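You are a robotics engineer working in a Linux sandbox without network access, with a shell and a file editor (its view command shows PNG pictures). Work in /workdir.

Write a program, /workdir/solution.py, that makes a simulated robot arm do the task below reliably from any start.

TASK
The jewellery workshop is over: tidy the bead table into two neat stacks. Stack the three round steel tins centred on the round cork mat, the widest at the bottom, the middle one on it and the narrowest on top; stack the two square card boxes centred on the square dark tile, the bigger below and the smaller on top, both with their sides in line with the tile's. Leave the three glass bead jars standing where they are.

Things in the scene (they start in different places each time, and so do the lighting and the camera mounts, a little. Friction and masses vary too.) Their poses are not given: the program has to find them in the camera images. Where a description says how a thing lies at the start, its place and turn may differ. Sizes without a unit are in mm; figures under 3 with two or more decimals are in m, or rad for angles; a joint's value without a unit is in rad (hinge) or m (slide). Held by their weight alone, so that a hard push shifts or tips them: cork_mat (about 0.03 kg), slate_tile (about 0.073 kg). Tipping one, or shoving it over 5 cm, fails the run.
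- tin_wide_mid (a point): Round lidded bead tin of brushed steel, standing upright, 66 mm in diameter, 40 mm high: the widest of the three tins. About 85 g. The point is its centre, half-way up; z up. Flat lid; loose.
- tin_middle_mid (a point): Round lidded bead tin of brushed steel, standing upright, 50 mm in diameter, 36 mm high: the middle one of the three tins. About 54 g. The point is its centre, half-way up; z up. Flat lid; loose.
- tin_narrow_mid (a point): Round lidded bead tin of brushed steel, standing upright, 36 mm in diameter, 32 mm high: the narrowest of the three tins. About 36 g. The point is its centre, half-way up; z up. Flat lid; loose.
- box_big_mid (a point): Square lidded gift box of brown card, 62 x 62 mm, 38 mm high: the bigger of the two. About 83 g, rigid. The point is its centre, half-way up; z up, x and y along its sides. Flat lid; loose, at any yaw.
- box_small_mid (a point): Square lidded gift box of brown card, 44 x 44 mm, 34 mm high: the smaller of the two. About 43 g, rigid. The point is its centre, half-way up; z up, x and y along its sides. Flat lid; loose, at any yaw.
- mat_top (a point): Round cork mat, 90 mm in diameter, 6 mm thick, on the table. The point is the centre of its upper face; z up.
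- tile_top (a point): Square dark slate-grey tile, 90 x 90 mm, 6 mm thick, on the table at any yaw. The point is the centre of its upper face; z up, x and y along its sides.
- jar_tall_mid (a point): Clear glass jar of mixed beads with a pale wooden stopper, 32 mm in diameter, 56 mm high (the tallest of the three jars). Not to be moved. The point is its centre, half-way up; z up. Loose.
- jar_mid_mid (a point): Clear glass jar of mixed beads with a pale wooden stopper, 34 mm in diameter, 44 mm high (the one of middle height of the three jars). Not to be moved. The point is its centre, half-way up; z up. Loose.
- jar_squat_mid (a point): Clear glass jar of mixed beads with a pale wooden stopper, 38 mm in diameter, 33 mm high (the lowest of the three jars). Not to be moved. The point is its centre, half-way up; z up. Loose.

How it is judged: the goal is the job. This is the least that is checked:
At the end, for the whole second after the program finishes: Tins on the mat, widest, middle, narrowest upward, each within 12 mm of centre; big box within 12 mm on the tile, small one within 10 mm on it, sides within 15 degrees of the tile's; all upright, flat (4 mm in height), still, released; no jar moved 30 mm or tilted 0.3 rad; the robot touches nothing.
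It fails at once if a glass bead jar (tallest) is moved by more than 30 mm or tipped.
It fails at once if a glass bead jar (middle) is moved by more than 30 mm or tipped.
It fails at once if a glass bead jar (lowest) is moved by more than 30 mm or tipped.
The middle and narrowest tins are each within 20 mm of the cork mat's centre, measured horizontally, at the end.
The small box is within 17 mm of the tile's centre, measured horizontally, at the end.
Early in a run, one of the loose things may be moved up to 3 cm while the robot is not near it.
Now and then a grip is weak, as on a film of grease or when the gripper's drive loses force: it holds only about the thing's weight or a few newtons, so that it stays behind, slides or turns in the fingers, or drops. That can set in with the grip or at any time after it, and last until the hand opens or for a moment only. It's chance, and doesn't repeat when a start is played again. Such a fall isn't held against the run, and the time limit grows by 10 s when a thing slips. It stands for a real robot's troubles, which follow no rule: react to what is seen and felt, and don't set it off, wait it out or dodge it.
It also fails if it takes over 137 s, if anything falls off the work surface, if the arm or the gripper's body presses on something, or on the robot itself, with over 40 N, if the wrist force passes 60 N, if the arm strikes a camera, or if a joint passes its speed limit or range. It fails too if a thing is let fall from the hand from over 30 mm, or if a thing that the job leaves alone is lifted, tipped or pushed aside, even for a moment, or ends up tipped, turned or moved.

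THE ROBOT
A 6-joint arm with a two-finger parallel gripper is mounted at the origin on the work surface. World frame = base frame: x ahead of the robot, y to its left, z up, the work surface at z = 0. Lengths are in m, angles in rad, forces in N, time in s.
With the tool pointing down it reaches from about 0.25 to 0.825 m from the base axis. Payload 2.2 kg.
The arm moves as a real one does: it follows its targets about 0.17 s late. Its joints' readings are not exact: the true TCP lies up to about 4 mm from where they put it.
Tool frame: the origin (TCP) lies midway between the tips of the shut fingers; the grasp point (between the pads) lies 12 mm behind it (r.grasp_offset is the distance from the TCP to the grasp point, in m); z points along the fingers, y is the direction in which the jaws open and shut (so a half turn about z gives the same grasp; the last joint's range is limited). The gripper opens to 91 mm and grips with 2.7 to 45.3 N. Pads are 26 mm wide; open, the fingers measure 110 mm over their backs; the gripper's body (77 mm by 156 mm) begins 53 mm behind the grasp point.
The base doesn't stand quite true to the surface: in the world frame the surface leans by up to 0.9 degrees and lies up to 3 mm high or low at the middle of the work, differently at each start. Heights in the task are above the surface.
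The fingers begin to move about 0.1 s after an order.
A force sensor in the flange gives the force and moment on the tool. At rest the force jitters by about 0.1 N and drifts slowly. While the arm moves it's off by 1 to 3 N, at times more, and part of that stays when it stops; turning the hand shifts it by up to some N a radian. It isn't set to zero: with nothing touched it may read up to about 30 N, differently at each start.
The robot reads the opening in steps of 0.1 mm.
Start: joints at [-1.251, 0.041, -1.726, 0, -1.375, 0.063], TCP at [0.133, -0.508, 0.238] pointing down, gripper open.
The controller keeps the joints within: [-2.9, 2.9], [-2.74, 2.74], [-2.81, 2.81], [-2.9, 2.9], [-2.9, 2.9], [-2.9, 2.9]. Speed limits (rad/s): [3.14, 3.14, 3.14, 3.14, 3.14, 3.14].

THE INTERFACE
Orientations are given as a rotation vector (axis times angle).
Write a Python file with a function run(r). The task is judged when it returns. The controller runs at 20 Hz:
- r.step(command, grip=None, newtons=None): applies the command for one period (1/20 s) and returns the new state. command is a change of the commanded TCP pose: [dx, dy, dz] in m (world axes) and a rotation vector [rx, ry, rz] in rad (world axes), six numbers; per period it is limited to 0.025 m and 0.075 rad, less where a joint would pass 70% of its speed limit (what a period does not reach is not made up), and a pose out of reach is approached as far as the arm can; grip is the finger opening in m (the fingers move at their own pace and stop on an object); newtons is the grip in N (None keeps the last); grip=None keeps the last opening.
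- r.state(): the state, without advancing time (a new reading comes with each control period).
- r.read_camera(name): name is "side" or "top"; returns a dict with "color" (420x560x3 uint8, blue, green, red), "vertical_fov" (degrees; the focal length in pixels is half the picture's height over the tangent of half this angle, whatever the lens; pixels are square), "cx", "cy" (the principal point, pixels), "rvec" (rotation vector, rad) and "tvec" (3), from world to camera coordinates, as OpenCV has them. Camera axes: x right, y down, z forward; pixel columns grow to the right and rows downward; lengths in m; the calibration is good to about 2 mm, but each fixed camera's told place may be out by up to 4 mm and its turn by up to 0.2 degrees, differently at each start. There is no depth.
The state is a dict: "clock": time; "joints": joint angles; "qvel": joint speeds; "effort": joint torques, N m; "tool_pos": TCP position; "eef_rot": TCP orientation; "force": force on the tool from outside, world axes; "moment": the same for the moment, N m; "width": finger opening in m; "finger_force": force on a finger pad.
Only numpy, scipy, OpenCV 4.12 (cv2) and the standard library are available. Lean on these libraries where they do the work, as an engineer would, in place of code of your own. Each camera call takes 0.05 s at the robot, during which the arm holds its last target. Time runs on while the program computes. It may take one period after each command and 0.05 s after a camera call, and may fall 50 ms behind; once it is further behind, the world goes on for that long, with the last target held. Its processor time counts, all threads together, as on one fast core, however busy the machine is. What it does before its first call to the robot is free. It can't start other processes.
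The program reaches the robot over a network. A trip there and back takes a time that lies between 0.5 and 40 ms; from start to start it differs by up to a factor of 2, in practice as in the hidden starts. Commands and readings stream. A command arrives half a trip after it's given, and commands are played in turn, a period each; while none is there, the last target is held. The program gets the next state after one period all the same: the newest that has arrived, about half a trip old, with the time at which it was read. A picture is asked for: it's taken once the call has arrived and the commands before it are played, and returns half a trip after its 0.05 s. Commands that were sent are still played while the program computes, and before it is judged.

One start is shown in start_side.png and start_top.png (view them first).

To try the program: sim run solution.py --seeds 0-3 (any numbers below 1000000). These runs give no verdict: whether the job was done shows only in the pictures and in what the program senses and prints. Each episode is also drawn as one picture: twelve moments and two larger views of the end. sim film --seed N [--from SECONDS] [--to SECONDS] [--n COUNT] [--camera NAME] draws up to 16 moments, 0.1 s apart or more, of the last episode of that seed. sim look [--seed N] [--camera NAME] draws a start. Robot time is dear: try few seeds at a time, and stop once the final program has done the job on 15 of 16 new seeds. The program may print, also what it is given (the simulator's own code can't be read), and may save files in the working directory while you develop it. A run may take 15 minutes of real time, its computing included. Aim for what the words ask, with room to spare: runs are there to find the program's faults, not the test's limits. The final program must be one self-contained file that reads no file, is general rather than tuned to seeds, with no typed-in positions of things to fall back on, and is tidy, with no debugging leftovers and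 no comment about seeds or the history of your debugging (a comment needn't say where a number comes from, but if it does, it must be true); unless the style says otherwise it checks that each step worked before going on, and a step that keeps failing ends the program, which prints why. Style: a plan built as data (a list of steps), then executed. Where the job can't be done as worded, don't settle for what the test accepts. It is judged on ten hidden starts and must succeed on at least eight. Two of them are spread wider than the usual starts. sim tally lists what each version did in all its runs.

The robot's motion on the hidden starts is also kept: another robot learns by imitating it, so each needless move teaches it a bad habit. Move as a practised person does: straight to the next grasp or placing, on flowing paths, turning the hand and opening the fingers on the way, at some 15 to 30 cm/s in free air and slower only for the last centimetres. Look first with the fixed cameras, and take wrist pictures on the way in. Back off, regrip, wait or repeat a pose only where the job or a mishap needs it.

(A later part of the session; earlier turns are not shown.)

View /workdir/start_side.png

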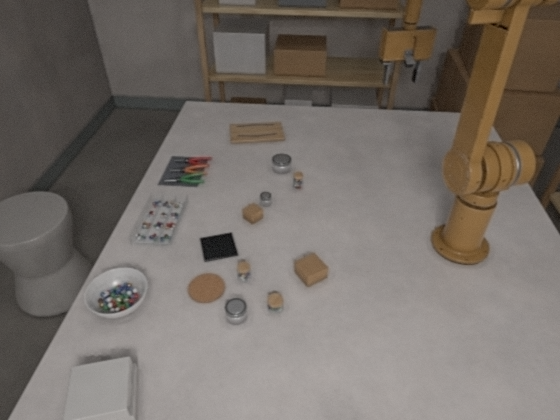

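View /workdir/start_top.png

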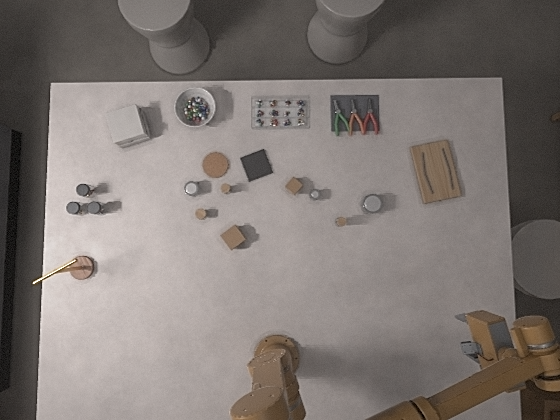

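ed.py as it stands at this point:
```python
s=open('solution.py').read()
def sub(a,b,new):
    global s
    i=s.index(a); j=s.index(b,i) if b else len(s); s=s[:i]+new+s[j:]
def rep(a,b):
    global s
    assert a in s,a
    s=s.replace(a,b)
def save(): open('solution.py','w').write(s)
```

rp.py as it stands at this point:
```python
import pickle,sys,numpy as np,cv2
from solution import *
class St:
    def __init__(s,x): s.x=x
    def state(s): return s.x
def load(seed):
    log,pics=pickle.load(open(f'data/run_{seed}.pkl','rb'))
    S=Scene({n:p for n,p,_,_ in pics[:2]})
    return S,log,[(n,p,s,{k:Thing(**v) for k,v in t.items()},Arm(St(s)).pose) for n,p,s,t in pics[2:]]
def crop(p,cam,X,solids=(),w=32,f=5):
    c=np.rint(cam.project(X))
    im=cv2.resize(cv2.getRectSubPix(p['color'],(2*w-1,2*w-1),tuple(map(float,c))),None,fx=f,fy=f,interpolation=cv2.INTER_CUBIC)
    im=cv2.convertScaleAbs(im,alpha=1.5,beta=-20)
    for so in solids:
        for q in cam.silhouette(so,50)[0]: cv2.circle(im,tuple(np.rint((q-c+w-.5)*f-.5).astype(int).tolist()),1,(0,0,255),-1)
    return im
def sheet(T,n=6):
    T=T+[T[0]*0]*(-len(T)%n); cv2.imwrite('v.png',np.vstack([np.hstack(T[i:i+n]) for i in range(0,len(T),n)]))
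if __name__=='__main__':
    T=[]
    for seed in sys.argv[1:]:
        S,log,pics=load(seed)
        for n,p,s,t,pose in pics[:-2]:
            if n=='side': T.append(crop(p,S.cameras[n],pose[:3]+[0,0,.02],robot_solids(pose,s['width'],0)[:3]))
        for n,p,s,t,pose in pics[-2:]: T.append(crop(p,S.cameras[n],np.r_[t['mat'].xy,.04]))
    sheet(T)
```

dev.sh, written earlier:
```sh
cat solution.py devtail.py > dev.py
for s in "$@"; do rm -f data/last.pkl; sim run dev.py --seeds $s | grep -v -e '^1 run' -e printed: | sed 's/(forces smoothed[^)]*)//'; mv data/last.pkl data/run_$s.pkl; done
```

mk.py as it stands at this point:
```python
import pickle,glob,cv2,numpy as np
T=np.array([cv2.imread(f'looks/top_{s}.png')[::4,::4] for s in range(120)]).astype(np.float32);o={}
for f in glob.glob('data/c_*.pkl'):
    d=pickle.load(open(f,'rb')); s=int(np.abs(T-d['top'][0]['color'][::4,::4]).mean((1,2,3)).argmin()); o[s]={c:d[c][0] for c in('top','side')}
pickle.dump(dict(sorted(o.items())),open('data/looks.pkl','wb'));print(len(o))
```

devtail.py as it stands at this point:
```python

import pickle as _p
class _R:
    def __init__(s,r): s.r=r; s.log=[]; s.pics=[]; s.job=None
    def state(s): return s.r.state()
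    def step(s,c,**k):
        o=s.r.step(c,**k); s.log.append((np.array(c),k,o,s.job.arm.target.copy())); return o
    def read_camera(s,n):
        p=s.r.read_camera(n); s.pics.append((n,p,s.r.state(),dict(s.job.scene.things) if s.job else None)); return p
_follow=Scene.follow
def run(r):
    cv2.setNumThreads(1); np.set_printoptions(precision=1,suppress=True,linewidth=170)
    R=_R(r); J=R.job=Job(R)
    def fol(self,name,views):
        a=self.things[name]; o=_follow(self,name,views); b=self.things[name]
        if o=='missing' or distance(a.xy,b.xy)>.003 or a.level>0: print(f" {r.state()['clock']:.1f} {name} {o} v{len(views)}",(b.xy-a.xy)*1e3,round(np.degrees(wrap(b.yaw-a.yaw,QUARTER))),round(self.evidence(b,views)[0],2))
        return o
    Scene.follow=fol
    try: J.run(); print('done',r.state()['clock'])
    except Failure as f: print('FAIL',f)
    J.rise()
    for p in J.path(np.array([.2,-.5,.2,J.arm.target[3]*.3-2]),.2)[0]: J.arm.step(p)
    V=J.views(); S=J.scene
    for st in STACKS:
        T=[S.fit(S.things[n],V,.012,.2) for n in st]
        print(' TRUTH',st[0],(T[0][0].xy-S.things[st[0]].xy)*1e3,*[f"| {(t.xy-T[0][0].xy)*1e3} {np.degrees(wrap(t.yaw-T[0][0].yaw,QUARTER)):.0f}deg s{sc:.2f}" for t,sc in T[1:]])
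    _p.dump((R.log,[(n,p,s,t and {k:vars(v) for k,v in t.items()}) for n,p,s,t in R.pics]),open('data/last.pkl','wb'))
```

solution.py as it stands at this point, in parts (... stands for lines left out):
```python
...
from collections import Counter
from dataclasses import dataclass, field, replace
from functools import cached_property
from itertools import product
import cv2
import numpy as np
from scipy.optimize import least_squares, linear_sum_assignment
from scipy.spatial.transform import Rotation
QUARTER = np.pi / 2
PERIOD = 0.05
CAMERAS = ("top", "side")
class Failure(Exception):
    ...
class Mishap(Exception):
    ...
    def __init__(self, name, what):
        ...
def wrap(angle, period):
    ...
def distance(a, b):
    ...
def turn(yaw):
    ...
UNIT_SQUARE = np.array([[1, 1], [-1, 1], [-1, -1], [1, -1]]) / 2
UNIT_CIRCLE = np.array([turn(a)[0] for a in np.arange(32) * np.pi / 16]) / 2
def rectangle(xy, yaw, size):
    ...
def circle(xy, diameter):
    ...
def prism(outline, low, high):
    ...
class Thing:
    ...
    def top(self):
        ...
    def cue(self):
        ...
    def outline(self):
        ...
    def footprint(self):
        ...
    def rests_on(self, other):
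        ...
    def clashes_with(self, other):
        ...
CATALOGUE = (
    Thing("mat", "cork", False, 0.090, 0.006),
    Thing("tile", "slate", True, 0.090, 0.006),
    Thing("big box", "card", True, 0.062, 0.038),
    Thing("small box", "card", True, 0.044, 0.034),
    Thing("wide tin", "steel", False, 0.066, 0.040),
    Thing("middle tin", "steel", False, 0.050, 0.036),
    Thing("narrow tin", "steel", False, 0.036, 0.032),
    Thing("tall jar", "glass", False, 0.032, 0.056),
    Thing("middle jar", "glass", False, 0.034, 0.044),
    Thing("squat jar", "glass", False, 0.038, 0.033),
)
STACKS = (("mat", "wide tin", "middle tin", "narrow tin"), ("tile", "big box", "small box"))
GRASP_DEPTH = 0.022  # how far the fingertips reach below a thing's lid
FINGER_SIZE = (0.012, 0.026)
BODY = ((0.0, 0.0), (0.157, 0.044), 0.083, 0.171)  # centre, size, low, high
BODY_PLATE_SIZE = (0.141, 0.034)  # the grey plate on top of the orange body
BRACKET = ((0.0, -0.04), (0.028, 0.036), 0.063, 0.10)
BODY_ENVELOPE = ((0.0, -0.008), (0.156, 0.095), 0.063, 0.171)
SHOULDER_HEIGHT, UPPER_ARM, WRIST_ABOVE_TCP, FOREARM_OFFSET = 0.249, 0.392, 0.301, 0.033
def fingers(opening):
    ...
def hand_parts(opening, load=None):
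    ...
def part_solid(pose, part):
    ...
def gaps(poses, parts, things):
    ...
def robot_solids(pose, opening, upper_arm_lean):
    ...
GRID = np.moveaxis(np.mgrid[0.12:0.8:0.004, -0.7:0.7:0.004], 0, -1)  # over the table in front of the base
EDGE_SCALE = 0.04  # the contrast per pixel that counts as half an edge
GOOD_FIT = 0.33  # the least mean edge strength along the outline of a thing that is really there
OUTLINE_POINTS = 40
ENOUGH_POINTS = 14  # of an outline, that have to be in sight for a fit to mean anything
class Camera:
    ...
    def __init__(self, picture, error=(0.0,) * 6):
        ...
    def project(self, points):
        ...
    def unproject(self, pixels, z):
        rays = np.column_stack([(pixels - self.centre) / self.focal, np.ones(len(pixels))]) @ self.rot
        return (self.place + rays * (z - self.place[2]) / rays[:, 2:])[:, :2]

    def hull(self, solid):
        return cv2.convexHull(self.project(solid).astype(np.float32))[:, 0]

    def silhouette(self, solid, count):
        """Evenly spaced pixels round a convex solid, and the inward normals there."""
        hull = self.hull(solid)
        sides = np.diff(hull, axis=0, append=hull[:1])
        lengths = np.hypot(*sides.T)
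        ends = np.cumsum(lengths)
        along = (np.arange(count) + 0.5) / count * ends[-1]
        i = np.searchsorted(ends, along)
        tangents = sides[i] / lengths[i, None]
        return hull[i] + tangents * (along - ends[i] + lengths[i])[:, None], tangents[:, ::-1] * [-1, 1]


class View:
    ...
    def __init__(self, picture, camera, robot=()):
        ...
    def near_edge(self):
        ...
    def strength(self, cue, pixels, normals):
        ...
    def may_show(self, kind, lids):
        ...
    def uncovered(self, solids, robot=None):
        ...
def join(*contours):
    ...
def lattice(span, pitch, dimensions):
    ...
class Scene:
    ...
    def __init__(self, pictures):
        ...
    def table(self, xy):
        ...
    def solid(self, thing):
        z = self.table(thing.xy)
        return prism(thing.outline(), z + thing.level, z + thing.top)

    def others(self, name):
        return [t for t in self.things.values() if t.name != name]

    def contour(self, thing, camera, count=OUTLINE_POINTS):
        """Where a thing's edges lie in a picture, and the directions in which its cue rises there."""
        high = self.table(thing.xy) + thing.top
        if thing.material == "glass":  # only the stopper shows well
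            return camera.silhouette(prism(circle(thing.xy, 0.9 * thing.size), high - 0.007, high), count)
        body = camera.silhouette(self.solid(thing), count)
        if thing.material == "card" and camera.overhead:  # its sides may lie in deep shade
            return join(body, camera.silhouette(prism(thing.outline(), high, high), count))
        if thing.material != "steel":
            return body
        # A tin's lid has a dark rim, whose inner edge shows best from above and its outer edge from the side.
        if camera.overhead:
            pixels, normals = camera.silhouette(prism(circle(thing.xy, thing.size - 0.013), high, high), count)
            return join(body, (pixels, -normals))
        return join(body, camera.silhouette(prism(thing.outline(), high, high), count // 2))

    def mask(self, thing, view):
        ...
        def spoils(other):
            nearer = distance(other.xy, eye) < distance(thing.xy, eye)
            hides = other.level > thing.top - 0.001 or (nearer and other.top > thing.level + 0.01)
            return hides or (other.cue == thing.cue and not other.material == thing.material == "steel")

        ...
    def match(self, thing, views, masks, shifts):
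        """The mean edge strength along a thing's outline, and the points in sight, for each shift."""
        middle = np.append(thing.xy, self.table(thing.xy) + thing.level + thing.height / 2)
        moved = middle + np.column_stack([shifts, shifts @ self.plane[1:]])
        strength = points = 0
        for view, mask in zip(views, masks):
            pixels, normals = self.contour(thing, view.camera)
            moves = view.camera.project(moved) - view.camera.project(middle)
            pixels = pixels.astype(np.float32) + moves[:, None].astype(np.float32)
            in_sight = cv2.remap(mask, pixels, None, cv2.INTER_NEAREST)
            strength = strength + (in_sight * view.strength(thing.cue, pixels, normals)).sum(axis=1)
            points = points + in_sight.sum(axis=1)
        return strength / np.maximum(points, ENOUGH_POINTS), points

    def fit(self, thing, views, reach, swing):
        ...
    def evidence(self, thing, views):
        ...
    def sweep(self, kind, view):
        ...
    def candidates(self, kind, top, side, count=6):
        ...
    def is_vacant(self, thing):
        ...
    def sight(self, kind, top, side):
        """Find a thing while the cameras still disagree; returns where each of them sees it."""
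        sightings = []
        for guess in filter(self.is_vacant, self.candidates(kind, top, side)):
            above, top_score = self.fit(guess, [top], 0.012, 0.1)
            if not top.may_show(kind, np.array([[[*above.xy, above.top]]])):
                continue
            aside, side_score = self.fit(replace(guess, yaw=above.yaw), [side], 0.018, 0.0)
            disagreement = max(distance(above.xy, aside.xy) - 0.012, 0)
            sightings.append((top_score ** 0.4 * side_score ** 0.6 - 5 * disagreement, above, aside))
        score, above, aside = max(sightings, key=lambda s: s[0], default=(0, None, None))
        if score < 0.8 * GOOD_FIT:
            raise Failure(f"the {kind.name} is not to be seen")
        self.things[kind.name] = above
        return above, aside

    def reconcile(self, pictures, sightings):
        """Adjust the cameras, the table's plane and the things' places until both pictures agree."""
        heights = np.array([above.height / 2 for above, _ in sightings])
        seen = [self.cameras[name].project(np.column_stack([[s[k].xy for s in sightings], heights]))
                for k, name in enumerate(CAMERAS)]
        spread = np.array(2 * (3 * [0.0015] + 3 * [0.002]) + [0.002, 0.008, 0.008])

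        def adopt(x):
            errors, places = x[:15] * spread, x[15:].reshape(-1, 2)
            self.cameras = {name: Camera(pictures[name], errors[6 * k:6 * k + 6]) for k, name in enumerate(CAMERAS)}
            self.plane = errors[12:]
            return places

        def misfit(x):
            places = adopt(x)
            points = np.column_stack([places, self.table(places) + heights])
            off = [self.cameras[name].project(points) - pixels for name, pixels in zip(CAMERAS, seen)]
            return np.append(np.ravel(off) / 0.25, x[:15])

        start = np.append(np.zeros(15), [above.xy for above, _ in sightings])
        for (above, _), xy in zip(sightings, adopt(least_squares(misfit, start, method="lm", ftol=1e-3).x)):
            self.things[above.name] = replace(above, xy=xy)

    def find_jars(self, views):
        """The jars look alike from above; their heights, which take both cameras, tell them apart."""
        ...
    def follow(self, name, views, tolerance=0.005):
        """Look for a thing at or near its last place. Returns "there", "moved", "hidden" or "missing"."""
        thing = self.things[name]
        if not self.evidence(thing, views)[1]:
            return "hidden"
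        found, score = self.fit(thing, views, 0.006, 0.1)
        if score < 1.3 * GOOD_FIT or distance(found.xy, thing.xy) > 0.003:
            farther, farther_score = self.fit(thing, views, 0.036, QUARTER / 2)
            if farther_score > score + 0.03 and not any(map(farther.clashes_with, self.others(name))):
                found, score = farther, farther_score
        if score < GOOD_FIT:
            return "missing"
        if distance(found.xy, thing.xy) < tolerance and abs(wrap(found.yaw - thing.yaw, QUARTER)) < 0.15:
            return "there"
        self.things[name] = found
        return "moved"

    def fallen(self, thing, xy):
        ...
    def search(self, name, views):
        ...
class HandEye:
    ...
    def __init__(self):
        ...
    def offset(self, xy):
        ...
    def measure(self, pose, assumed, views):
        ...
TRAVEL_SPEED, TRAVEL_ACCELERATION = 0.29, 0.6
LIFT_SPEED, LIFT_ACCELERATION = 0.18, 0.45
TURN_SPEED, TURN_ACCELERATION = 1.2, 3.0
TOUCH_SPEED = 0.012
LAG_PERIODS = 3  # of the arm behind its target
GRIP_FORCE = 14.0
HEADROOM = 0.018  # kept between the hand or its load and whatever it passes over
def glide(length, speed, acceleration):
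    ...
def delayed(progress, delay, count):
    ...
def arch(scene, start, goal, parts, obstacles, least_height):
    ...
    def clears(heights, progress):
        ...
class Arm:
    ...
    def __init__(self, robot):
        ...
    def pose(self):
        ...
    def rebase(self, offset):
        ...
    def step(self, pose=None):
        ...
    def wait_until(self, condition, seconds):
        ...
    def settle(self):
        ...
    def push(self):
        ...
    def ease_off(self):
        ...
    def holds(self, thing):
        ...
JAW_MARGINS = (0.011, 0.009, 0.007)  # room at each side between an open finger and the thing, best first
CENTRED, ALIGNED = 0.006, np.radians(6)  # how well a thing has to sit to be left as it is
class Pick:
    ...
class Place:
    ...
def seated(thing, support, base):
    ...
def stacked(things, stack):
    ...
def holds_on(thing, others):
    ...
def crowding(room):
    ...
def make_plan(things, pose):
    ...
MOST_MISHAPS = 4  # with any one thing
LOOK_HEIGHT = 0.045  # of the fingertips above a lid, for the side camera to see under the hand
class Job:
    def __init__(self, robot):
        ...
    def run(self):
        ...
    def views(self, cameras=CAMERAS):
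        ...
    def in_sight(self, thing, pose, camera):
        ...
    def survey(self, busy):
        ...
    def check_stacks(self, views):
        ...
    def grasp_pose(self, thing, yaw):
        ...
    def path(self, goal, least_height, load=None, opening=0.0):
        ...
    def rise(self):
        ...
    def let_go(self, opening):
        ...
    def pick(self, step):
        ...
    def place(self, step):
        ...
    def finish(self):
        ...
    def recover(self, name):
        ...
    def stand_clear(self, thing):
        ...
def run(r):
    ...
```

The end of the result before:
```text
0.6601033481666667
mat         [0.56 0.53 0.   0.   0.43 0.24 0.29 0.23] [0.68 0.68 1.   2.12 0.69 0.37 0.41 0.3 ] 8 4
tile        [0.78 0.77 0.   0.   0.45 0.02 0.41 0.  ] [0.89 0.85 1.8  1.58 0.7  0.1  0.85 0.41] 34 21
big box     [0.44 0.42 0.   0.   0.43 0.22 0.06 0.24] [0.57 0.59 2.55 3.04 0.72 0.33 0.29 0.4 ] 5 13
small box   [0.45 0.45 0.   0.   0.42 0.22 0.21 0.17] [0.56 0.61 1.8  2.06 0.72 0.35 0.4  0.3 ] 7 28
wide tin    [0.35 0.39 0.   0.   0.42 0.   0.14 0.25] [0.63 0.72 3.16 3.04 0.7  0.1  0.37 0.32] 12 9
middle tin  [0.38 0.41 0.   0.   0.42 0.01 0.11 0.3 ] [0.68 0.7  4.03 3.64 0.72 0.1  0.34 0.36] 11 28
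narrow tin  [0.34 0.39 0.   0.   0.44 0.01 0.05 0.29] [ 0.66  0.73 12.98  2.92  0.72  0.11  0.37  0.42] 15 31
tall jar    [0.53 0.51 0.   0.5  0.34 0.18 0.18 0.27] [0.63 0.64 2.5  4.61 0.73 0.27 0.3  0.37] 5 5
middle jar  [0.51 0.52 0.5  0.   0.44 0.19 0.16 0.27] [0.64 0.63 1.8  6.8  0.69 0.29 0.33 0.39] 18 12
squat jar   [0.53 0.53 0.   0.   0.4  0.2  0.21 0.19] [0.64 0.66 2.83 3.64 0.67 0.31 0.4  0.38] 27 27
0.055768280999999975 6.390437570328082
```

```bash
cd /workdir; python3 - <<'E'
from ed import *
rep("- 5 * disagreement, above, aside))","- 5 * disagreement,\n                              above, aside, (top_score, side_score)))")
rep("score, above, aside = max(sightings, key=lambda s: s[0], default=(0, None, None))","score, above, aside, scores = max(sightings, key=lambda s: s[0], default=(0, None, None, None))")
rep("        return above, aside\n","        return above, aside, scores\n")
rep("returns where each of them sees it.","returns where each of them sees it, and how well.")
rep("for above, _ in sightings","for above, *_ in sightings")
rep("for (above, _), xy in zip(sightings, adopt(least_squares(misfit, start, method=\"lm\", ftol=1e-3).x)):","solution = least_squares(misfit, start, loss=\"soft_l1\", f_scale=2.0, x_scale=\"jac\", ftol=1e-3)\n        for (above, *_), xy in zip(sightings, adopt(solution.x)):")
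rep("\n        def adopt(x):","        pixel_spread = np.interp([scores for *_, scores in sightings], (0.33, 0.48), (1.5, 0.25)).T[..., None]\n\n        def adopt(x):")
rep("np.ravel(off) / 0.25","np.ravel(off / pixel_spread)")
save()
E
cat > t3.py <<'E'
import pickle,time,numpy as np,cv2
from solution import *
L=pickle.load(open('data/looks.pkl','rb')); rng=np.random.default_rng(0)
for s in L:
    S=Scene(L[s]); V=[View(L[s][c],S.cameras[c]) for c in CAMERAS]
    for k in CATALOGUE:
        t=S.things[k.name]
        for nm,v in (('both',V),('side',V[1:]),('top',V[:1])):
            for d in (0,.008,.015,.03):
                S.things[k.name]=replace(t,xy=t.xy+turn(rng.uniform(0,7))[0]*d); o=S.follow(k.name,v); e=distance(S.things[k.name].xy,t.xy)
                if e>.0045 or o=='missing': print(s,k.name,nm,d,o,round(e*1e3))
        S.things[k.name]=t
        if k.material=='glass': continue
        keep=S.things.copy(); i=CATALOGUE.index(k); S.things={c.name:keep[c.name] for c in CATALOGUE[:i]}; R=[]
        for g in filter(S.is_vacant,S.candidates(k,*V)):
            a,sa=S.fit(g,V[:1],.012,.1); b,sb=S.fit(replace(g,yaw=a.yaw),V[1:],.018,0)
            if V[0].may_show(k,np.array([[[*a.xy,a.top]]])): R.append((round(sa**.4*sb**.6-5*max(distance(a.xy,b.xy)-.012,0),2).item(),a.xy.round(2).tolist()))
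        R.sort(reverse=True); S.things=keep
        if len(R)>1 and R[0][0]-R[1][0]<.12: print('RIVAL',s,k.name,R[:2])
E
python3 t3.py
python3 - <<'E'
s=open('devtail.py').read()
s=s.replace("def fol(self,name,views):","def fol(self,name,views,**k):").replace("_follow(self,name,views);","_follow(self,name,views,**k);")
s=s.replace("    Scene.follow=fol\n","""    Scene.follow=fol
    if NOCHECK:
        def cs(views):
            for n in list(J.unchecked):
                a=J.scene.things[n]
                if J.scene.follow(n,views,tolerance=0)!='hidden': J.unchecked.remove(n)
                J.scene.things[n]=a
        J.check_stacks=cs
""").replace("    J.rise()\n","    print(' HE',*[o*1e3 for _,o,_ in J.hand_eye.sightings]);J.rise()\n").replace("import pickle as _p","import pickle as _p\nNOCHECK=True")
open('devtail.py','w').write(s)
E
bash dev.sh 0 1 2 3
```

```text
0 tall jar side 0.008 there 8
3 tall jar side 0.015 moved 7
4 big box side 0.015 moved 5
4 small box side 0.015 moved 5
4 narrow tin side 0.03 missing 30
4 squat jar side 0.015 moved 5
5 big box side 0.015 moved 6
9 mat both 0.015 moved 5
9 wide tin top 0 moved 6
9 wide tin top 0.008 moved 6
9 wide tin top 0.015 moved 6
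9 wide tin top 0.03 moved 6
RIVAL 9 wide tin [(0.45, [0.47, 0.13]), (0.37, [0.49, 0.4])]
9 middle tin top 0 moved 6
9 middle tin top 0.008 there 8
9 middle tin top 0.015 moved 6
9 middle tin top 0.03 moved 6
RIVAL 9 middle tin [(0.47, [0.5, 0.4]), (0.38, [0.58, 0.06])]
10 squat jar side 0.008 there 8
10 squat jar side 0.015 moved 7
10 squat jar side 0.03 moved 6
11 small box side 0.015 moved 6
RIVAL 11 middle tin [(0.43, [0.37, 0.33]), (0.39, [0.59, 0.34])]
11 narrow tin both 0.008 moved 5
11 narrow tin top 0 moved 6
11 narrow tin top 0.008 there 8
11 narrow tin top 0.015 moved 5
11 narrow tin top 0.03 moved 10
RIVAL 11 narrow tin [(0.44, [0.58, 0.35]), (0.35, [0.79, 0.02])]
12 big box side 0.015 moved 6
RIVAL 12 wide tin [(0.42, [0.49, 0.34]), (0.33, [0.45, -0.2])]
RIVAL 12 narrow tin [(0.42, [0.49, -0.04]), (0.37, [0.79, -0.02])]
13 wide tin top 0 moved 6
13 wide tin top 0.008 there 8
13 wide tin top 0.015 moved 6
13 wide tin top 0.03 moved 6
RIVAL 13 wide tin [(0.42, [0.48, 0.14]), (0.35, [0.54, -0.25])]
13 narrow tin top 0 moved 7
13 narrow tin top 0.008 moved 8
13 narrow tin top 0.015 moved 9
13 narrow tin top 0.03 moved 8
RIVAL 13 narrow tin [(0.44, [0.66, 0.07]), (0.37, [0.79, -0.02])]
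15 wide tin side 0.015 moved 5
15 narrow tin top 0 moved 5
15 narrow tin top 0.008 moved 5
15 narrow tin top 0.015 moved 5
15 narrow tin top 0.03 moved 5
RIVAL 15 narrow tin [(0.41, [0.41, 0.43]), (0.36, [0.79, -0.02])]
16 big box side 0.015 moved 7
17 big box side 0.015 moved 5
RIVAL 18 wide tin [(0.44, [0.59, 0.0]), (0.4, [0.56, -0.33])]
20 big box side 0.015 moved 5
22 mat side 0.015 moved 5
22 small box side 0.015 moved 5
24 mat side 0.015 moved 7
25 small box side 0.015 moved 7
26 wide tin top 0.015 moved 5
27 big box side 0.015 moved 5
27 wide tin top 0 moved 6
27 wide tin top 0.008 there 8
27 wide tin top 0.015 moved 6
27 wide tin top 0.03 moved 7
27 tall jar side 0.015 moved 5
27 squat jar side 0.008 there 8
28 middle tin side 0.008 moved 10
28 middle tin side 0.015 moved 10
28 middle tin side 0.03 moved 10
30 narrow tin side 0 moved 5
30 narrow tin side 0.015 moved 5
RIVAL 30 narrow tin [(0.47, [0.39, -0.26]), (0.41, [0.79, -0.02])]
31 wide tin top 0.008 there 8
31 wide tin top 0.015 moved 7
31 wide tin top 0.03 moved 5
RIVAL 31 wide tin [(0.46, [0.51, 0.42]), (0.35, [0.67, -0.04])]
32 small box side 0.015 moved 6
34 tall jar side 0.015 moved 7
seed 0: ran (33.22 s, 0.81 s of it while the program computed)
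  peaks : {'wrist_N': 15.7, 'joint_speed': 0.35}
     4.0 middle tin moved v2 [ 9.5 13.5] 0 0.62
     8.3 big box moved v1 [-3.5  1.5] 0 0.58
     13.5 wide tin moved v1 [ 0.5 -1. ] 0 0.46
     18.9 middle tin moved v1 [1. 0.] 0 0.53
     24.0 small box moved v1 [-0.5  3. ] 1 0.59
     29.1 narrow tin moved v2 [ 0. -1.] 0 0.44
    done 29.1
     HE [ 1.6  0.7 -3. ] [ 0.9  2.1 -3. ] [ 1.9  0.1 -3. ] [ 1.5  2.3 -2.3] [ 0.7  2.5 -0.4] [ 1.3  2.  -2.1] [-0.4  3.   0.2] [ 1.   3.4 -2.6] [ 1.8  3.  -2.2] [ 0.5  2.2 -2. ]
     TRUTH mat [0. 0.] | [  0.5 -11.5] 0deg s0.35 | [0. 0.] 0deg s0.33 | [ 0.  -0.5] 0deg s0.40
     TRUTH tile [ 1.  -0.5] | [-1. -2.] 0deg s0.50 | [-1.   3.5] 1deg s0.59
seed 0 drawn, picture: /workdir/pics/film_42_0.png
seed 1: ran (37.83 s, 1.36 s of it while the program computed)
  peaks : {'wrist_N': 13.75, 'joint_speed': 0.4}
     8.6 wide tin hidden v1 [0. 0.] 0 0.06
     9.7 wide tin moved v2 [3.  3.5] 0 0.39
     14.0 big box moved v1 [0.5 2. ] 0 0.57
     18.9 middle tin moved v1 [-6.  5.] 0 0.5
    20.7 s: the narrow tin slipped out of the fingers
     21.3 big box there v2 [0. 0.] 0 0.54
     21.3 middle tin there v2 [0. 0.] 0 0.34
     26.5 narrow tin moved v1 [0.5 2. ] 0 0.54
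     32.3 small box hidden v2 [0. 0.] 0 0.45
    32.3 s: the small box is hidden
     32.4 small box hidden v2 [0. 0.] 0 0.46
     34.1 narrow tin moved v2 [-5.   2.5] 0 0.34
    done 34.2417
     HE [ 0.   6.  -1.6] [-0.7  7.4 -0.2] [-2.1  6.3  1.7] [ 0.1  5.8 -0.5] [ 1.2  6.1 -0.7] [-0.5  8.  -0.2] [-0.1  7.3  0.9] [-1.1  7.6  1.3] [ 0.2  7.9 -0.5] [-1.6  5.6  1.6] [-0.3  5.9  0. ]
     TRUTH mat [-1.5  1. ] | [ 2.5 -5. ] 0deg s0.39 | [-4.  2.] 0deg s0.39 | [-3.5  2. ] 0deg s0.34
     TRUTH tile [ 0.5 -1. ] | [0.5 2. ] -1deg s0.51 | [2. 6.] -2deg s0.57
seed 1 drawn, picture: /workdir/pics/film_43_1.png
seed 2: ran (39.44 s, 1.37 s of it while the program computed)
  peaks : {'wrist_N': 14.87, 'joint_speed': 0.34}
     5.5 narrow tin moved v2 [ 9.5 28.5] 0 0.57
    6.2 s: the big box slipped out of the fingers
     6.7 big box moved v2 [ 2.  -4.5] 2 0.56
     11.4 big box moved v1 [-2.   0.5] 1 0.58
     16.9 wide tin moved v1 [3.5 1.5] 0 0.55
     21.1 middle tin moved v1 [-1.5  1. ] 0 0.54
    22.9 s: the narrow tin slipped out of the fingers
     23.5 big box there v2 [0. 0.] 0 0.54
     23.5 middle tin there v2 [0. 0.] 0 0.38
     28.2 narrow tin moved v1 [0. 3.] 0 0.53
     33.1 small box hidden v2 [0. 0.] 0 0.51
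    33.1 s: the small box is hidden
     33.3 small box hidden v2 [0. 0.] 0 0.5
     35.0 narrow tin there v2 [0. 0.] 0 0.36
    done 35.2083
     HE [4.4 3.7 1.4] [5.1 4.4 0.7] [3.3 4.  1.1] [3.5 4.7 3.2] [5.5 2.8 1. ] [4.8 4.2 1.3] [ 5.5  2.9 -0.1] [6.3 2.9 0.3] [6.1 3.3 1.4] [5.3 2.6 0.1] [5.2 4.5 0.6] [3.3 4.1 0.8]
     TRUTH mat [0. 2.] | [8.5 3.5] 0deg s0.43 | [ -4.5 -11. ] 0deg s0.32 | [0.5 0. ] 0deg s0.42
     TRUTH tile [0.5 0.5] | [-1.  2.] 1deg s0.50 | [-3.  -1.5] 2deg s0.56
seed 2 drawn, picture: /workdir/pics/film_44_2.png
seed 3: ran (36.72 s, 1.12 s of it while the program computed)
  peaks : {'wrist_N': 13.7, 'joint_speed': 0.32}
     9.0 wide tin moved v1 [ 0. -2.] 0 0.38
     13.8 middle tin missing v1 [0. 0.] 0 0.26
     19.7 big box moved v1 [0. 2.] 1 0.5
     24.5 small box hidden v1 [0. 0.] 0 0.35
     25.7 small box hidden v2 [0. 0.] 0 0.11
     29.9 narrow tin moved v2 [2.5 2.5] 0 0.38
     29.9 small box hidden v2 [0. 0.] 0 0.0
    29.9 s: the small box is hidden
     30.1 small box hidden v2 [0. 0.] 0 0.0
     31.7 narrow tin there v2 [0. 0.] 0 0.33
    done 31.8333
     HE [-1.4 -0.7 -2.3] [-0.7  2.3  0.7] [-0.   2.2  2.2] [-0.5  1.6  2.4] [-0.3  2.   3.2] [-1.3  0.8  3.8] [-0.4  1.9  3.1] [-1.5  0.6  3.4] [0.1 2.3 2.1] [-1.2  1.9  2.5]
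     TRUTH mat [ 0.  -1.5] | [ 9. -4.] 0deg s0.34 | [ 5. 13.] 0deg s0.33 | [-0.5  4. ] 0deg s0.34
     TRUTH tile [0. 0.] | [ 1.5 -4. ] 1deg s0.45 | [-0.1  3.1] -1deg s0.52
seed 3 drawn, picture: /workdir/pics/film_45_3.png
```

```bash
cd /workdir; cat > rf.py <<'E'
from rp import *
T=[]
for seed in sys.argv[1:]:
    S,log,pics=load(seed)
    for st in STACKS:
        for n,p,s,t,pose in pics[-2:]:
            b=t[st[0]]; so=[]
            for k in st[1:]:
                h=S.table(b.xy)+t[k].top; so.append(prism(replace(t[k],xy=b.xy,yaw=b.yaw).outline(),h,h))
            w=int(S.cameras[n].focal*.08/distance(S.cameras[n].place,np.r_[b.xy,.05]))
            T.append(cv2.resize(crop(p,S.cameras[n],np.r_[b.xy,.05],so,w=w,f=10),(320,320),interpolation=3))
            if st[0]=='mat':T.append(cv2.resize(crop(p,S.cameras[n],np.r_[b.xy,.05],[],w=w,f=10),(320,320),interpolation=3))
sheet(T)
E
python3 rf.py 0 1 2 3
```

View /workdir/v.png

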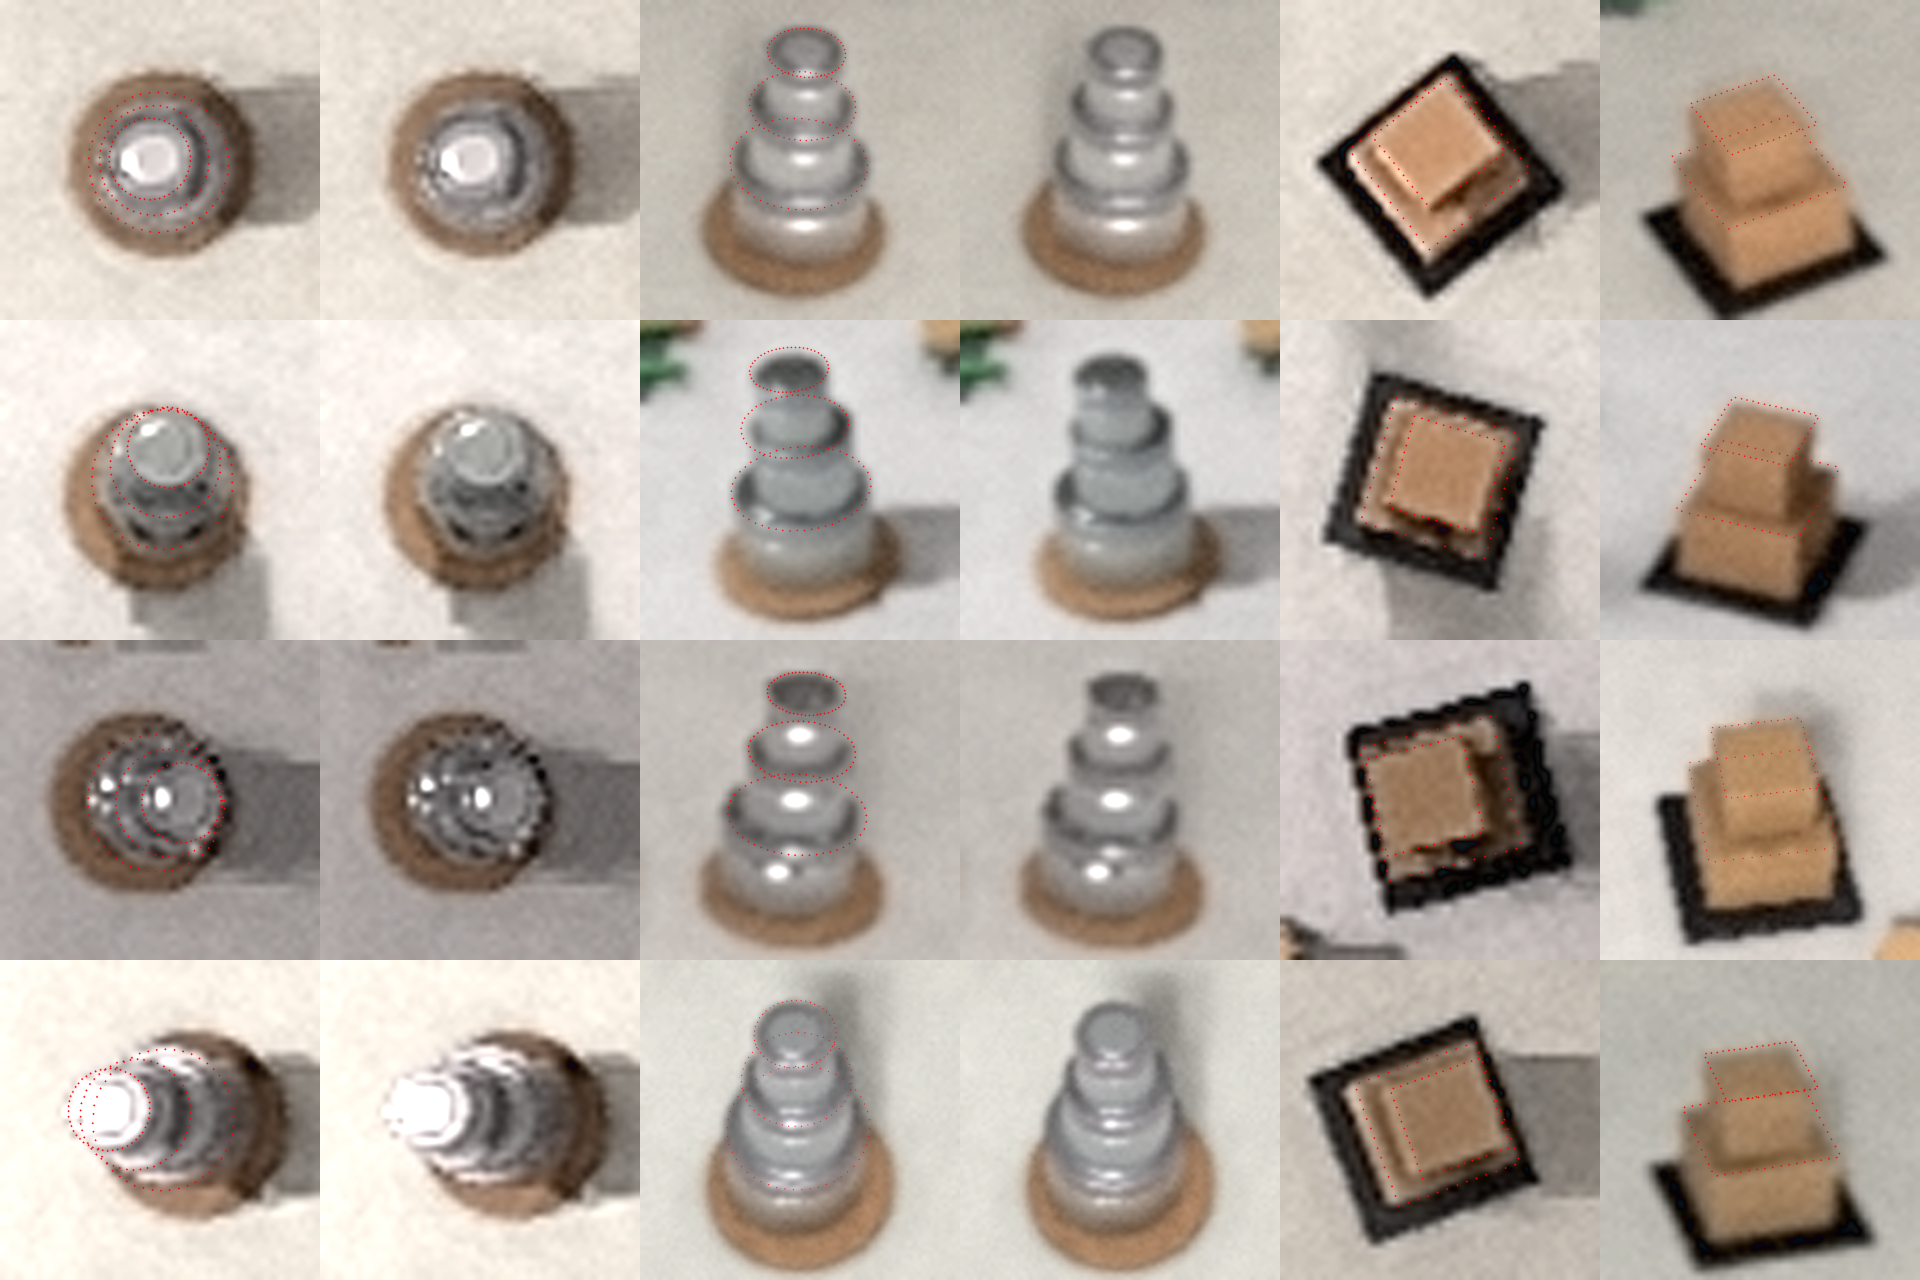

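```bash
cd /workdir; python3 - <<'E'
from ed import *
sub('    def contour(','    def mask(','''    def contour(self, thing, camera):
        """A thing's edges in a picture: the cue that shows them, their pixels and the directions in which it rises."""
        high = self.table(thing.xy) + thing.top
        if thing.material == "glass":  # only the stopper shows well
            return "brown", *camera.silhouette(prism(circle(thing.xy, 0.9 * thing.size), high - 0.007, high))
        if thing.material in ("cork", "slate"):
            return thing.cue, *camera.silhouette(self.solid(thing))
        if camera.overhead:  # a tin's lid is brighter than its rim, a box's than the shade round its foot
            face = thing.outline() if thing.square else circle(thing.xy, thing.size - 0.013)
            pixels, normals = camera.silhouette(prism(face, high, high))
            if thing.level > 0:
                return "dark", pixels, -normals
            return thing.cue, *join(camera.silhouette(self.solid(thing)), (pixels, normals if thing.square else -normals))
        if thing.level > 0.01:  # on one of its kind only the upper part stands out, and its edges are rounded
            high -= 0.001
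            pixels, normals = camera.silhouette(prism(thing.outline(), high - thing.height / 2, high))
            body = pixels[normals[:, 1] > -0.5], normals[normals[:, 1] > -0.5]
        else:
            body = camera.silhouette(self.solid(thing))
        if thing.square:
            return "brown", *body
        return "dark", *join(body, camera.silhouette(prism(thing.outline(), high, high), OUTLINE_POINTS // 2))

''')
rep("def silhouette(self, solid, count):","def silhouette(self, solid, count=OUTLINE_POINTS):")
rep('''            return hides or (other.cue == thing.cue and not other.material == thing.material == "steel")
''','''            blends = other.cue == thing.cue and not other.material == thing.material == "steel"
            return hides or (blends and not (view.camera.overhead and thing.level > 0))
''')
rep("            pixels, normals = self.contour(thing, view.camera)\n","            cue, pixels, normals = self.contour(thing, view.camera)\n")
rep("view.strength(thing.cue, pixels","view.strength(cue, pixels")
rep("farther_score > score + 0.03 and","farther_score > score + 0.5 * distance(farther.xy, found.xy) and")
save()
E
cat > t4.py <<'E'
from rp import *
np.set_printoptions(precision=1,suppress=True,linewidth=190)
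for seed in sys.argv[1:]:
    S,log,pics=load(seed); R={}
    for n,p,s,t,pose in pics:
        v=View(p,S.cameras[n],robot_solids(pose,s['width'],s['joints'][1]))
        for st in STACKS:
            c=sum(t[k].level>0 for k in st)
            for i,tag in ((c,'here'),(c+1,'absent')):
                if 0<i<len(st) and distance(pose[:3],np.r_[t[st[0]].xy,t[st[c]].top])>.035:
                    b=replace(t[st[i]],xy=t[st[0]].xy,yaw=t[st[0]].yaw,level=t[st[i-1]].top); S.things={**t,b.name:b}
                    if S.evidence(b,[v])[1]:
                        f,sc=S.fit(b,[v],.012,.2); R.setdefault((b.name,n,tag),[]).append(f"{(f.xy-b.xy)*1e3}{sc:.2f}" if tag=='here' else f"{sc:.2f}")
    for k in sorted(R):
        if k[2]=='here': print(seed,*k[:2],*R[k][:5],'| absent',max(R.get((*k[:2],'absent'),['-'])))
E
python3 t4.py 0 1 2 3
python3 - <<'E'
from rp import *
np.set_printoptions(precision=2,suppress=True,linewidth=190)
for seed,t0 in ((1,20.7),(2,6.2),(2,22.9)):
    S,log,pics=load(seed)
    for c,k,s,t in log:
        if t0-.9<s['clock']<t0+.3: print(round(s['clock'],2),(s['tool_pos']*1e3).round(),s['force'][2].round(1),round(s['width']*1e3,1),round(s['finger_force'],1))
    print()
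L=pickle.load(open('data/looks.pkl','rb'));A=[];B=[]
for s in L:
    S=Scene(L[s]); V=[View(L[s][c],S.cameras[c]) for c in CAMERAS]
    def f(t): return [cv2.remap(im,v.camera.project(prism(circle(t.xy,t.size*q),t.top,t.top))[None].astype(np.float32),None,1).mean() for v in V for im,q in ((cv2.magnitude(*cv2.split(v.edges['brown'])),.6),(cv2.magnitude(*cv2.split(v.edges['dark'])),.25))]
    for k in CATALOGUE[4:7]:
        A.append(f(S.things[k.name])); B+=[f(g) for g in S.candidates(k,*V) if g.xy[0]>.76]
print(np.percentile(A,[0,50,95,100],axis=0));print(np.percentile(B,[0,10,50,100],axis=0))
E
```

```text
0 big box side [-3.5  1.5]0.58 [-4.   1.5]0.58 [-3.  1.]0.58 [ 1.  -3.5]0.59 [-3.5  2. ]0.57 | absent 0.04
0 big box top [-3.   1.5]0.86 [-3.   1.5]0.86 [-3.5  1.5]0.84 [-3.   1.5]0.86 [-3.  1.]0.86 | absent 0.18
0 middle tin side [ 0.5 -1.5]0.65 [ 0. -1.]0.57 [ 0.  -1.5]0.57 [ 0.  -1.5]0.58 | absent 0.24
0 middle tin top [0. 1.]0.76 [0. 1.]0.75 | absent 0.40
0 narrow tin side [ 1. -5.]0.61 [ 1. -5.]0.61 | absent 0.21
0 narrow tin top [0. 0.]0.75 | absent 0.46
0 small box side [1. 1.]0.59 [1.  1.5]0.60 [1. 1.]0.60 [1. 1.]0.59 | absent 0.45
0 small box top [0.5 3.5]0.73 [0.5 3. ]0.74 [0.5 3.5]0.73 [0.5 3. ]0.73 | absent 0.45
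0 wide tin side [ 0.5 -1. ]0.46 [ 0.5 -1.5]0.45 | absent 0.23
0 wide tin top [-2. -1.]0.71 | absent 0.24
1 big box side [0.5 2. ]0.57 [0.5 3.5]0.56 [0.  3.5]0.51 [0.5 3.5]0.56 [2.5 3.5]0.58 | absent 0.02
1 big box top [1.  1.5]0.84 [0.  1.5]0.76 [1. 2.]0.85 [1.  1.5]0.84 [1. 2.]0.84 | absent 0.20
1 middle tin side [-3. -2.]0.65 [-3.  -1.5]0.71 [-2.5 -3. ]0.65 [-2.5 -3. ]0.65 [-3. -2.]0.69 | absent 0.11
1 middle tin top [0.  0.5]0.54 [0.  0.5]0.52 [0.  0.5]0.52 | absent 0.34
1 narrow tin side [-0.5  0.5]0.70 [-0.5  0.5]0.70 [-0.5  1. ]0.70 [-0.5  0.5]0.69 [-0.5  0.5]0.69 | absent 0.24
1 narrow tin top [-7.5 -1. ]0.38 [-7.5 -1. ]0.37 [-8.  0.]0.37 [-8. -1.]0.37 [-7.5 -1. ]0.37 | absent 0.38
1 small box side [2.5 6. ]0.56 [2.5 6. ]0.57 [1. 5.]0.56 [1.  2.5]0.56 [1.  2.5]0.57 | absent 0.29
1 small box top [3.  0.5]0.69 [3.  0.5]0.69 [3.  0.5]0.70 | absent 0.45
1 wide tin side [ 0.5 -0.5]0.56 [ 0.5 -0.5]0.56 [ 0.5 -0.5]0.56 | absent 0.16
1 wide tin top [3.  3.5]0.45 [3. 3.]0.45 [-5.  -4.5]0.42 | absent 0.17
2 big box side [-2.   0.5]0.57 [-2.   0.5]0.58 [-1.5  0. ]0.58 [-1.5  0. ]0.57 [-1.   0.5]0.57 | absent 0.09
2 big box top [ 0.5 -1. ]0.83 [ 0.5 -1. ]0.83 [ 0.5 -1. ]0.83 [ 0.5 -1. ]0.83 [ 0.5 -1. ]0.83 | absent -
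2 middle tin side [ 1. -2.]0.70 [ 1. -2.]0.70 [ 1.5 -5. ]0.70 [ 1.  -4.5]0.70 [ 1.5 -1.5]0.69 | absent 0.15
2 middle tin top [-2.   2.5]0.51 [ 1. -6.]0.44 [-5.5  2. ]0.52 | absent 0.33
2 narrow tin side [ 1. -3.]0.70 [ 1.5 -3.5]0.70 [ 0.5 -3.5]0.73 [ 0.5 -3.5]0.73 [ 1.5 -2.5]0.71 | absent 0.09
2 narrow tin top [2. 1.]0.55 [2. 1.]0.48 [2. 1.]0.57 [2.5 0. ]0.50 [1. 1.]0.50 | absent 0.42
2 small box side [-1.  0.]0.60 [-1.5  0.5]0.58 [-1.5  0.5]0.58 [-2.   0.5]0.57 | absent 0.52
2 small box top [-0.5  0.5]0.76 [0.5 0.5]0.77 [2.5 0.5]0.75 [2.5 0.5]0.75 [2.5 0.5]0.74 | absent 0.57
2 wide tin side [3.5 1.5]0.55 [3.5 2. ]0.50 | absent 0.19
2 wide tin top [5. 0.]0.51 | absent 0.19
3 big box side [0.  2.5]0.50 [0.  2.5]0.50 | absent 0.15
3 big box top [0.5 3. ]0.81 | absent 0.20
3 middle tin side [-2.  -1.5]0.33 [-0.5 -1.5]0.44 [-1. -1.]0.46 [-0.5 -1.5]0.46 [ 0.  -2.5]0.43 | absent 0.38
3 middle tin top [0.5 2.5]0.74 [0. 2.]0.74 [0.5 2.5]0.73 [0.5 2.5]0.74 [0. 2.]0.74 | absent 0.47
3 narrow tin side [ 0. -1.]0.42 [ 0. -1.]0.41 [ 0.5 -1. ]0.43 [ 0. -1.]0.44 [ 0. -1.]0.42 | absent 0.36
3 narrow tin top [0.5 4. ]0.71 [0.5 3.5]0.70 [1.  3.5]0.68 [1.  3.5]0.68 [1.  3.5]0.68 | absent 0.47
3 small box side [-2.  2.]0.56 [0.5 3.5]0.55 [0.  3.5]0.54 [0.  3.5]0.52 | absent 0.20
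3 small box top [2.  1.5]0.57 [1. 4.]0.68 [1. 4.]0.67 [1. 4.]0.68 [1.5 4.5]0.66 | absent 0.42
3 wide tin side [-3. -9.]0.38 [ 1. -1.]0.41 | absent 0.31
3 wide tin top [-1.5  1. ]0.75 | absent 0.17
19.85 [528.  92.  27.] -3.1 58.0 0.0
19.9 [528.  92.  21.] -3.2 58.0 0.0
19.95 [527.  92.  17.] -3.0 58.0 0.0
20.0 [527.  92.  15.] -3.1 58.0 0.0
20.05 [527.  92.  13.] -2.9 55.6 0.0
20.1 [527.  92.  13.] -3.2 51.1 0.0
20.26 [528.  92.  12.] -1.8 35.5 14.0
20.31 [528.  92.  12.] -1.2 35.5 14.0
20.36 [528.  92.  12.] -1.3 35.5 14.0
20.41 [528.  92.  12.] -1.2 35.5 14.0
20.46 [528.  92.  12.] -3.2 35.7 6.2
20.51 [527.  92.  13.] -3.6 35.9 3.9
20.56 [525.  92.  16.] -3.9 35.9 3.7
20.61 [523.  91.  20.] -4.0 35.7 3.7
20.66 [523.  90.  26.] -4.2 35.6 3.7
20.71 [525.  88.  34.] -3.2 28.5 0.0
20.76 [529.  85.  43.] -3.1 23.7 0.0
20.81 [534.  81.  51.] -2.3 22.0 0.0
20.86 [538.  77.  58.] -2.5 24.3 0.0
20.91 [540.  75.  62.] -2.7 28.8 0.0
20.96 [541.  73.  66.] -3.1 33.9 0.0

5.32 [651. 194.  23.] -10.0 84.1 0.0
5.37 [651. 194.  21.] -9.6 84.1 0.0
5.42 [651. 194.  20.] -9.0 82.2 0.0
5.58 [652. 195.  19.] -8.5 65.6 0.1
5.63 [652. 195.  19.] -8.9 61.9 14.0
5.68 [652. 195.  19.] -9.0 61.9 14.0
5.73 [652. 195.  19.] -9.0 61.9 14.0
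5.78 [652. 195.  19.] -8.7 61.9 14.0
5.83 [652. 195.  19.] -8.7 62.0 9.4
5.88 [652. 195.  19.] -9.0 62.0 7.8
5.93 [651. 195.  20.] -10.6 62.0 7.7
5.98 [650. 194.  22.] -10.9 62.0 7.6
6.03 [649. 194.  27.] -10.4 62.0 7.6
6.08 [648. 195.  35.] -10.4 61.9 7.6
6.13 [646. 195.  44.] -9.7 58.8 0.0
6.18 [643. 197.  53.] -9.3 51.1 0.0
6.23 [637. 198.  61.] -9.3 48.4 0.0
6.28 [631. 200.  69.] -8.9 47.5 0.0
6.33 [625. 201.  75.] -9.1 49.3 0.0
6.38 [621. 202.  78.] -9.2 53.4 0.0
6.43 [619. 202.  81.] -9.1 58.6 0.0
6.48 [617. 202.  83.] -9.2 63.9 0.0

22.05 [ 573. -281.   18.] -9.3 58.0 0.0
22.1 [ 572. -281.   14.] -9.0 58.0 0.0
22.15 [ 572. -281.   11.] -8.7 58.0 0.0
22.2 [ 572. -281.    9.] -9.0 56.2 0.0
22.25 [ 572. -281.    9.] -8.9 52.0 0.0
22.42 [ 572. -282.    8.] -8.2 35.5 14.0
22.47 [ 572. -282.    8.] -8.0 35.5 14.0
22.52 [ 572. -282.    8.] -7.7 35.5 14.0
22.57 [ 572. -282.    8.] -7.8 35.5 14.0
22.62 [ 572. -282.    8.] -8.1 35.6 10.4
22.67 [ 572. -282.    8.] -8.7 35.9 1.8
22.72 [ 571. -281.    9.] -9.9 35.9 1.1
22.77 [ 570. -281.   12.] -10.2 35.9 1.0
22.82 [ 569. -281.   17.] -9.6 35.9 1.0
22.87 [ 568. -280.   24.] -9.7 35.7 0.9
22.92 [ 566. -279.   32.] -9.3 28.5 0.0
22.97 [ 563. -278.   41.] -9.9 23.7 0.0
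23.02 [ 558. -276.   49.] -8.1 22.0 0.0
23.07 [ 553. -274.   56.] -9.0 23.5 0.0
23.12 [ 551. -272.   61.] -8.6 27.8 0.0
23.17 [ 549. -272.   64.] -9.2 32.9 0.0

[[0.   0.01 0.   0.  ]
 [0.01 0.01 0.01 0.01]
 [0.02 0.06 0.01 0.04]
 [0.03 0.07 0.02 0.08]]
[[0.   0.01 0.   0.01]
 [0.01 0.03 0.01 0.05]
 [0.02 0.06 0.04 0.07]
 [0.04 0.13 0.08 0.16]]
```

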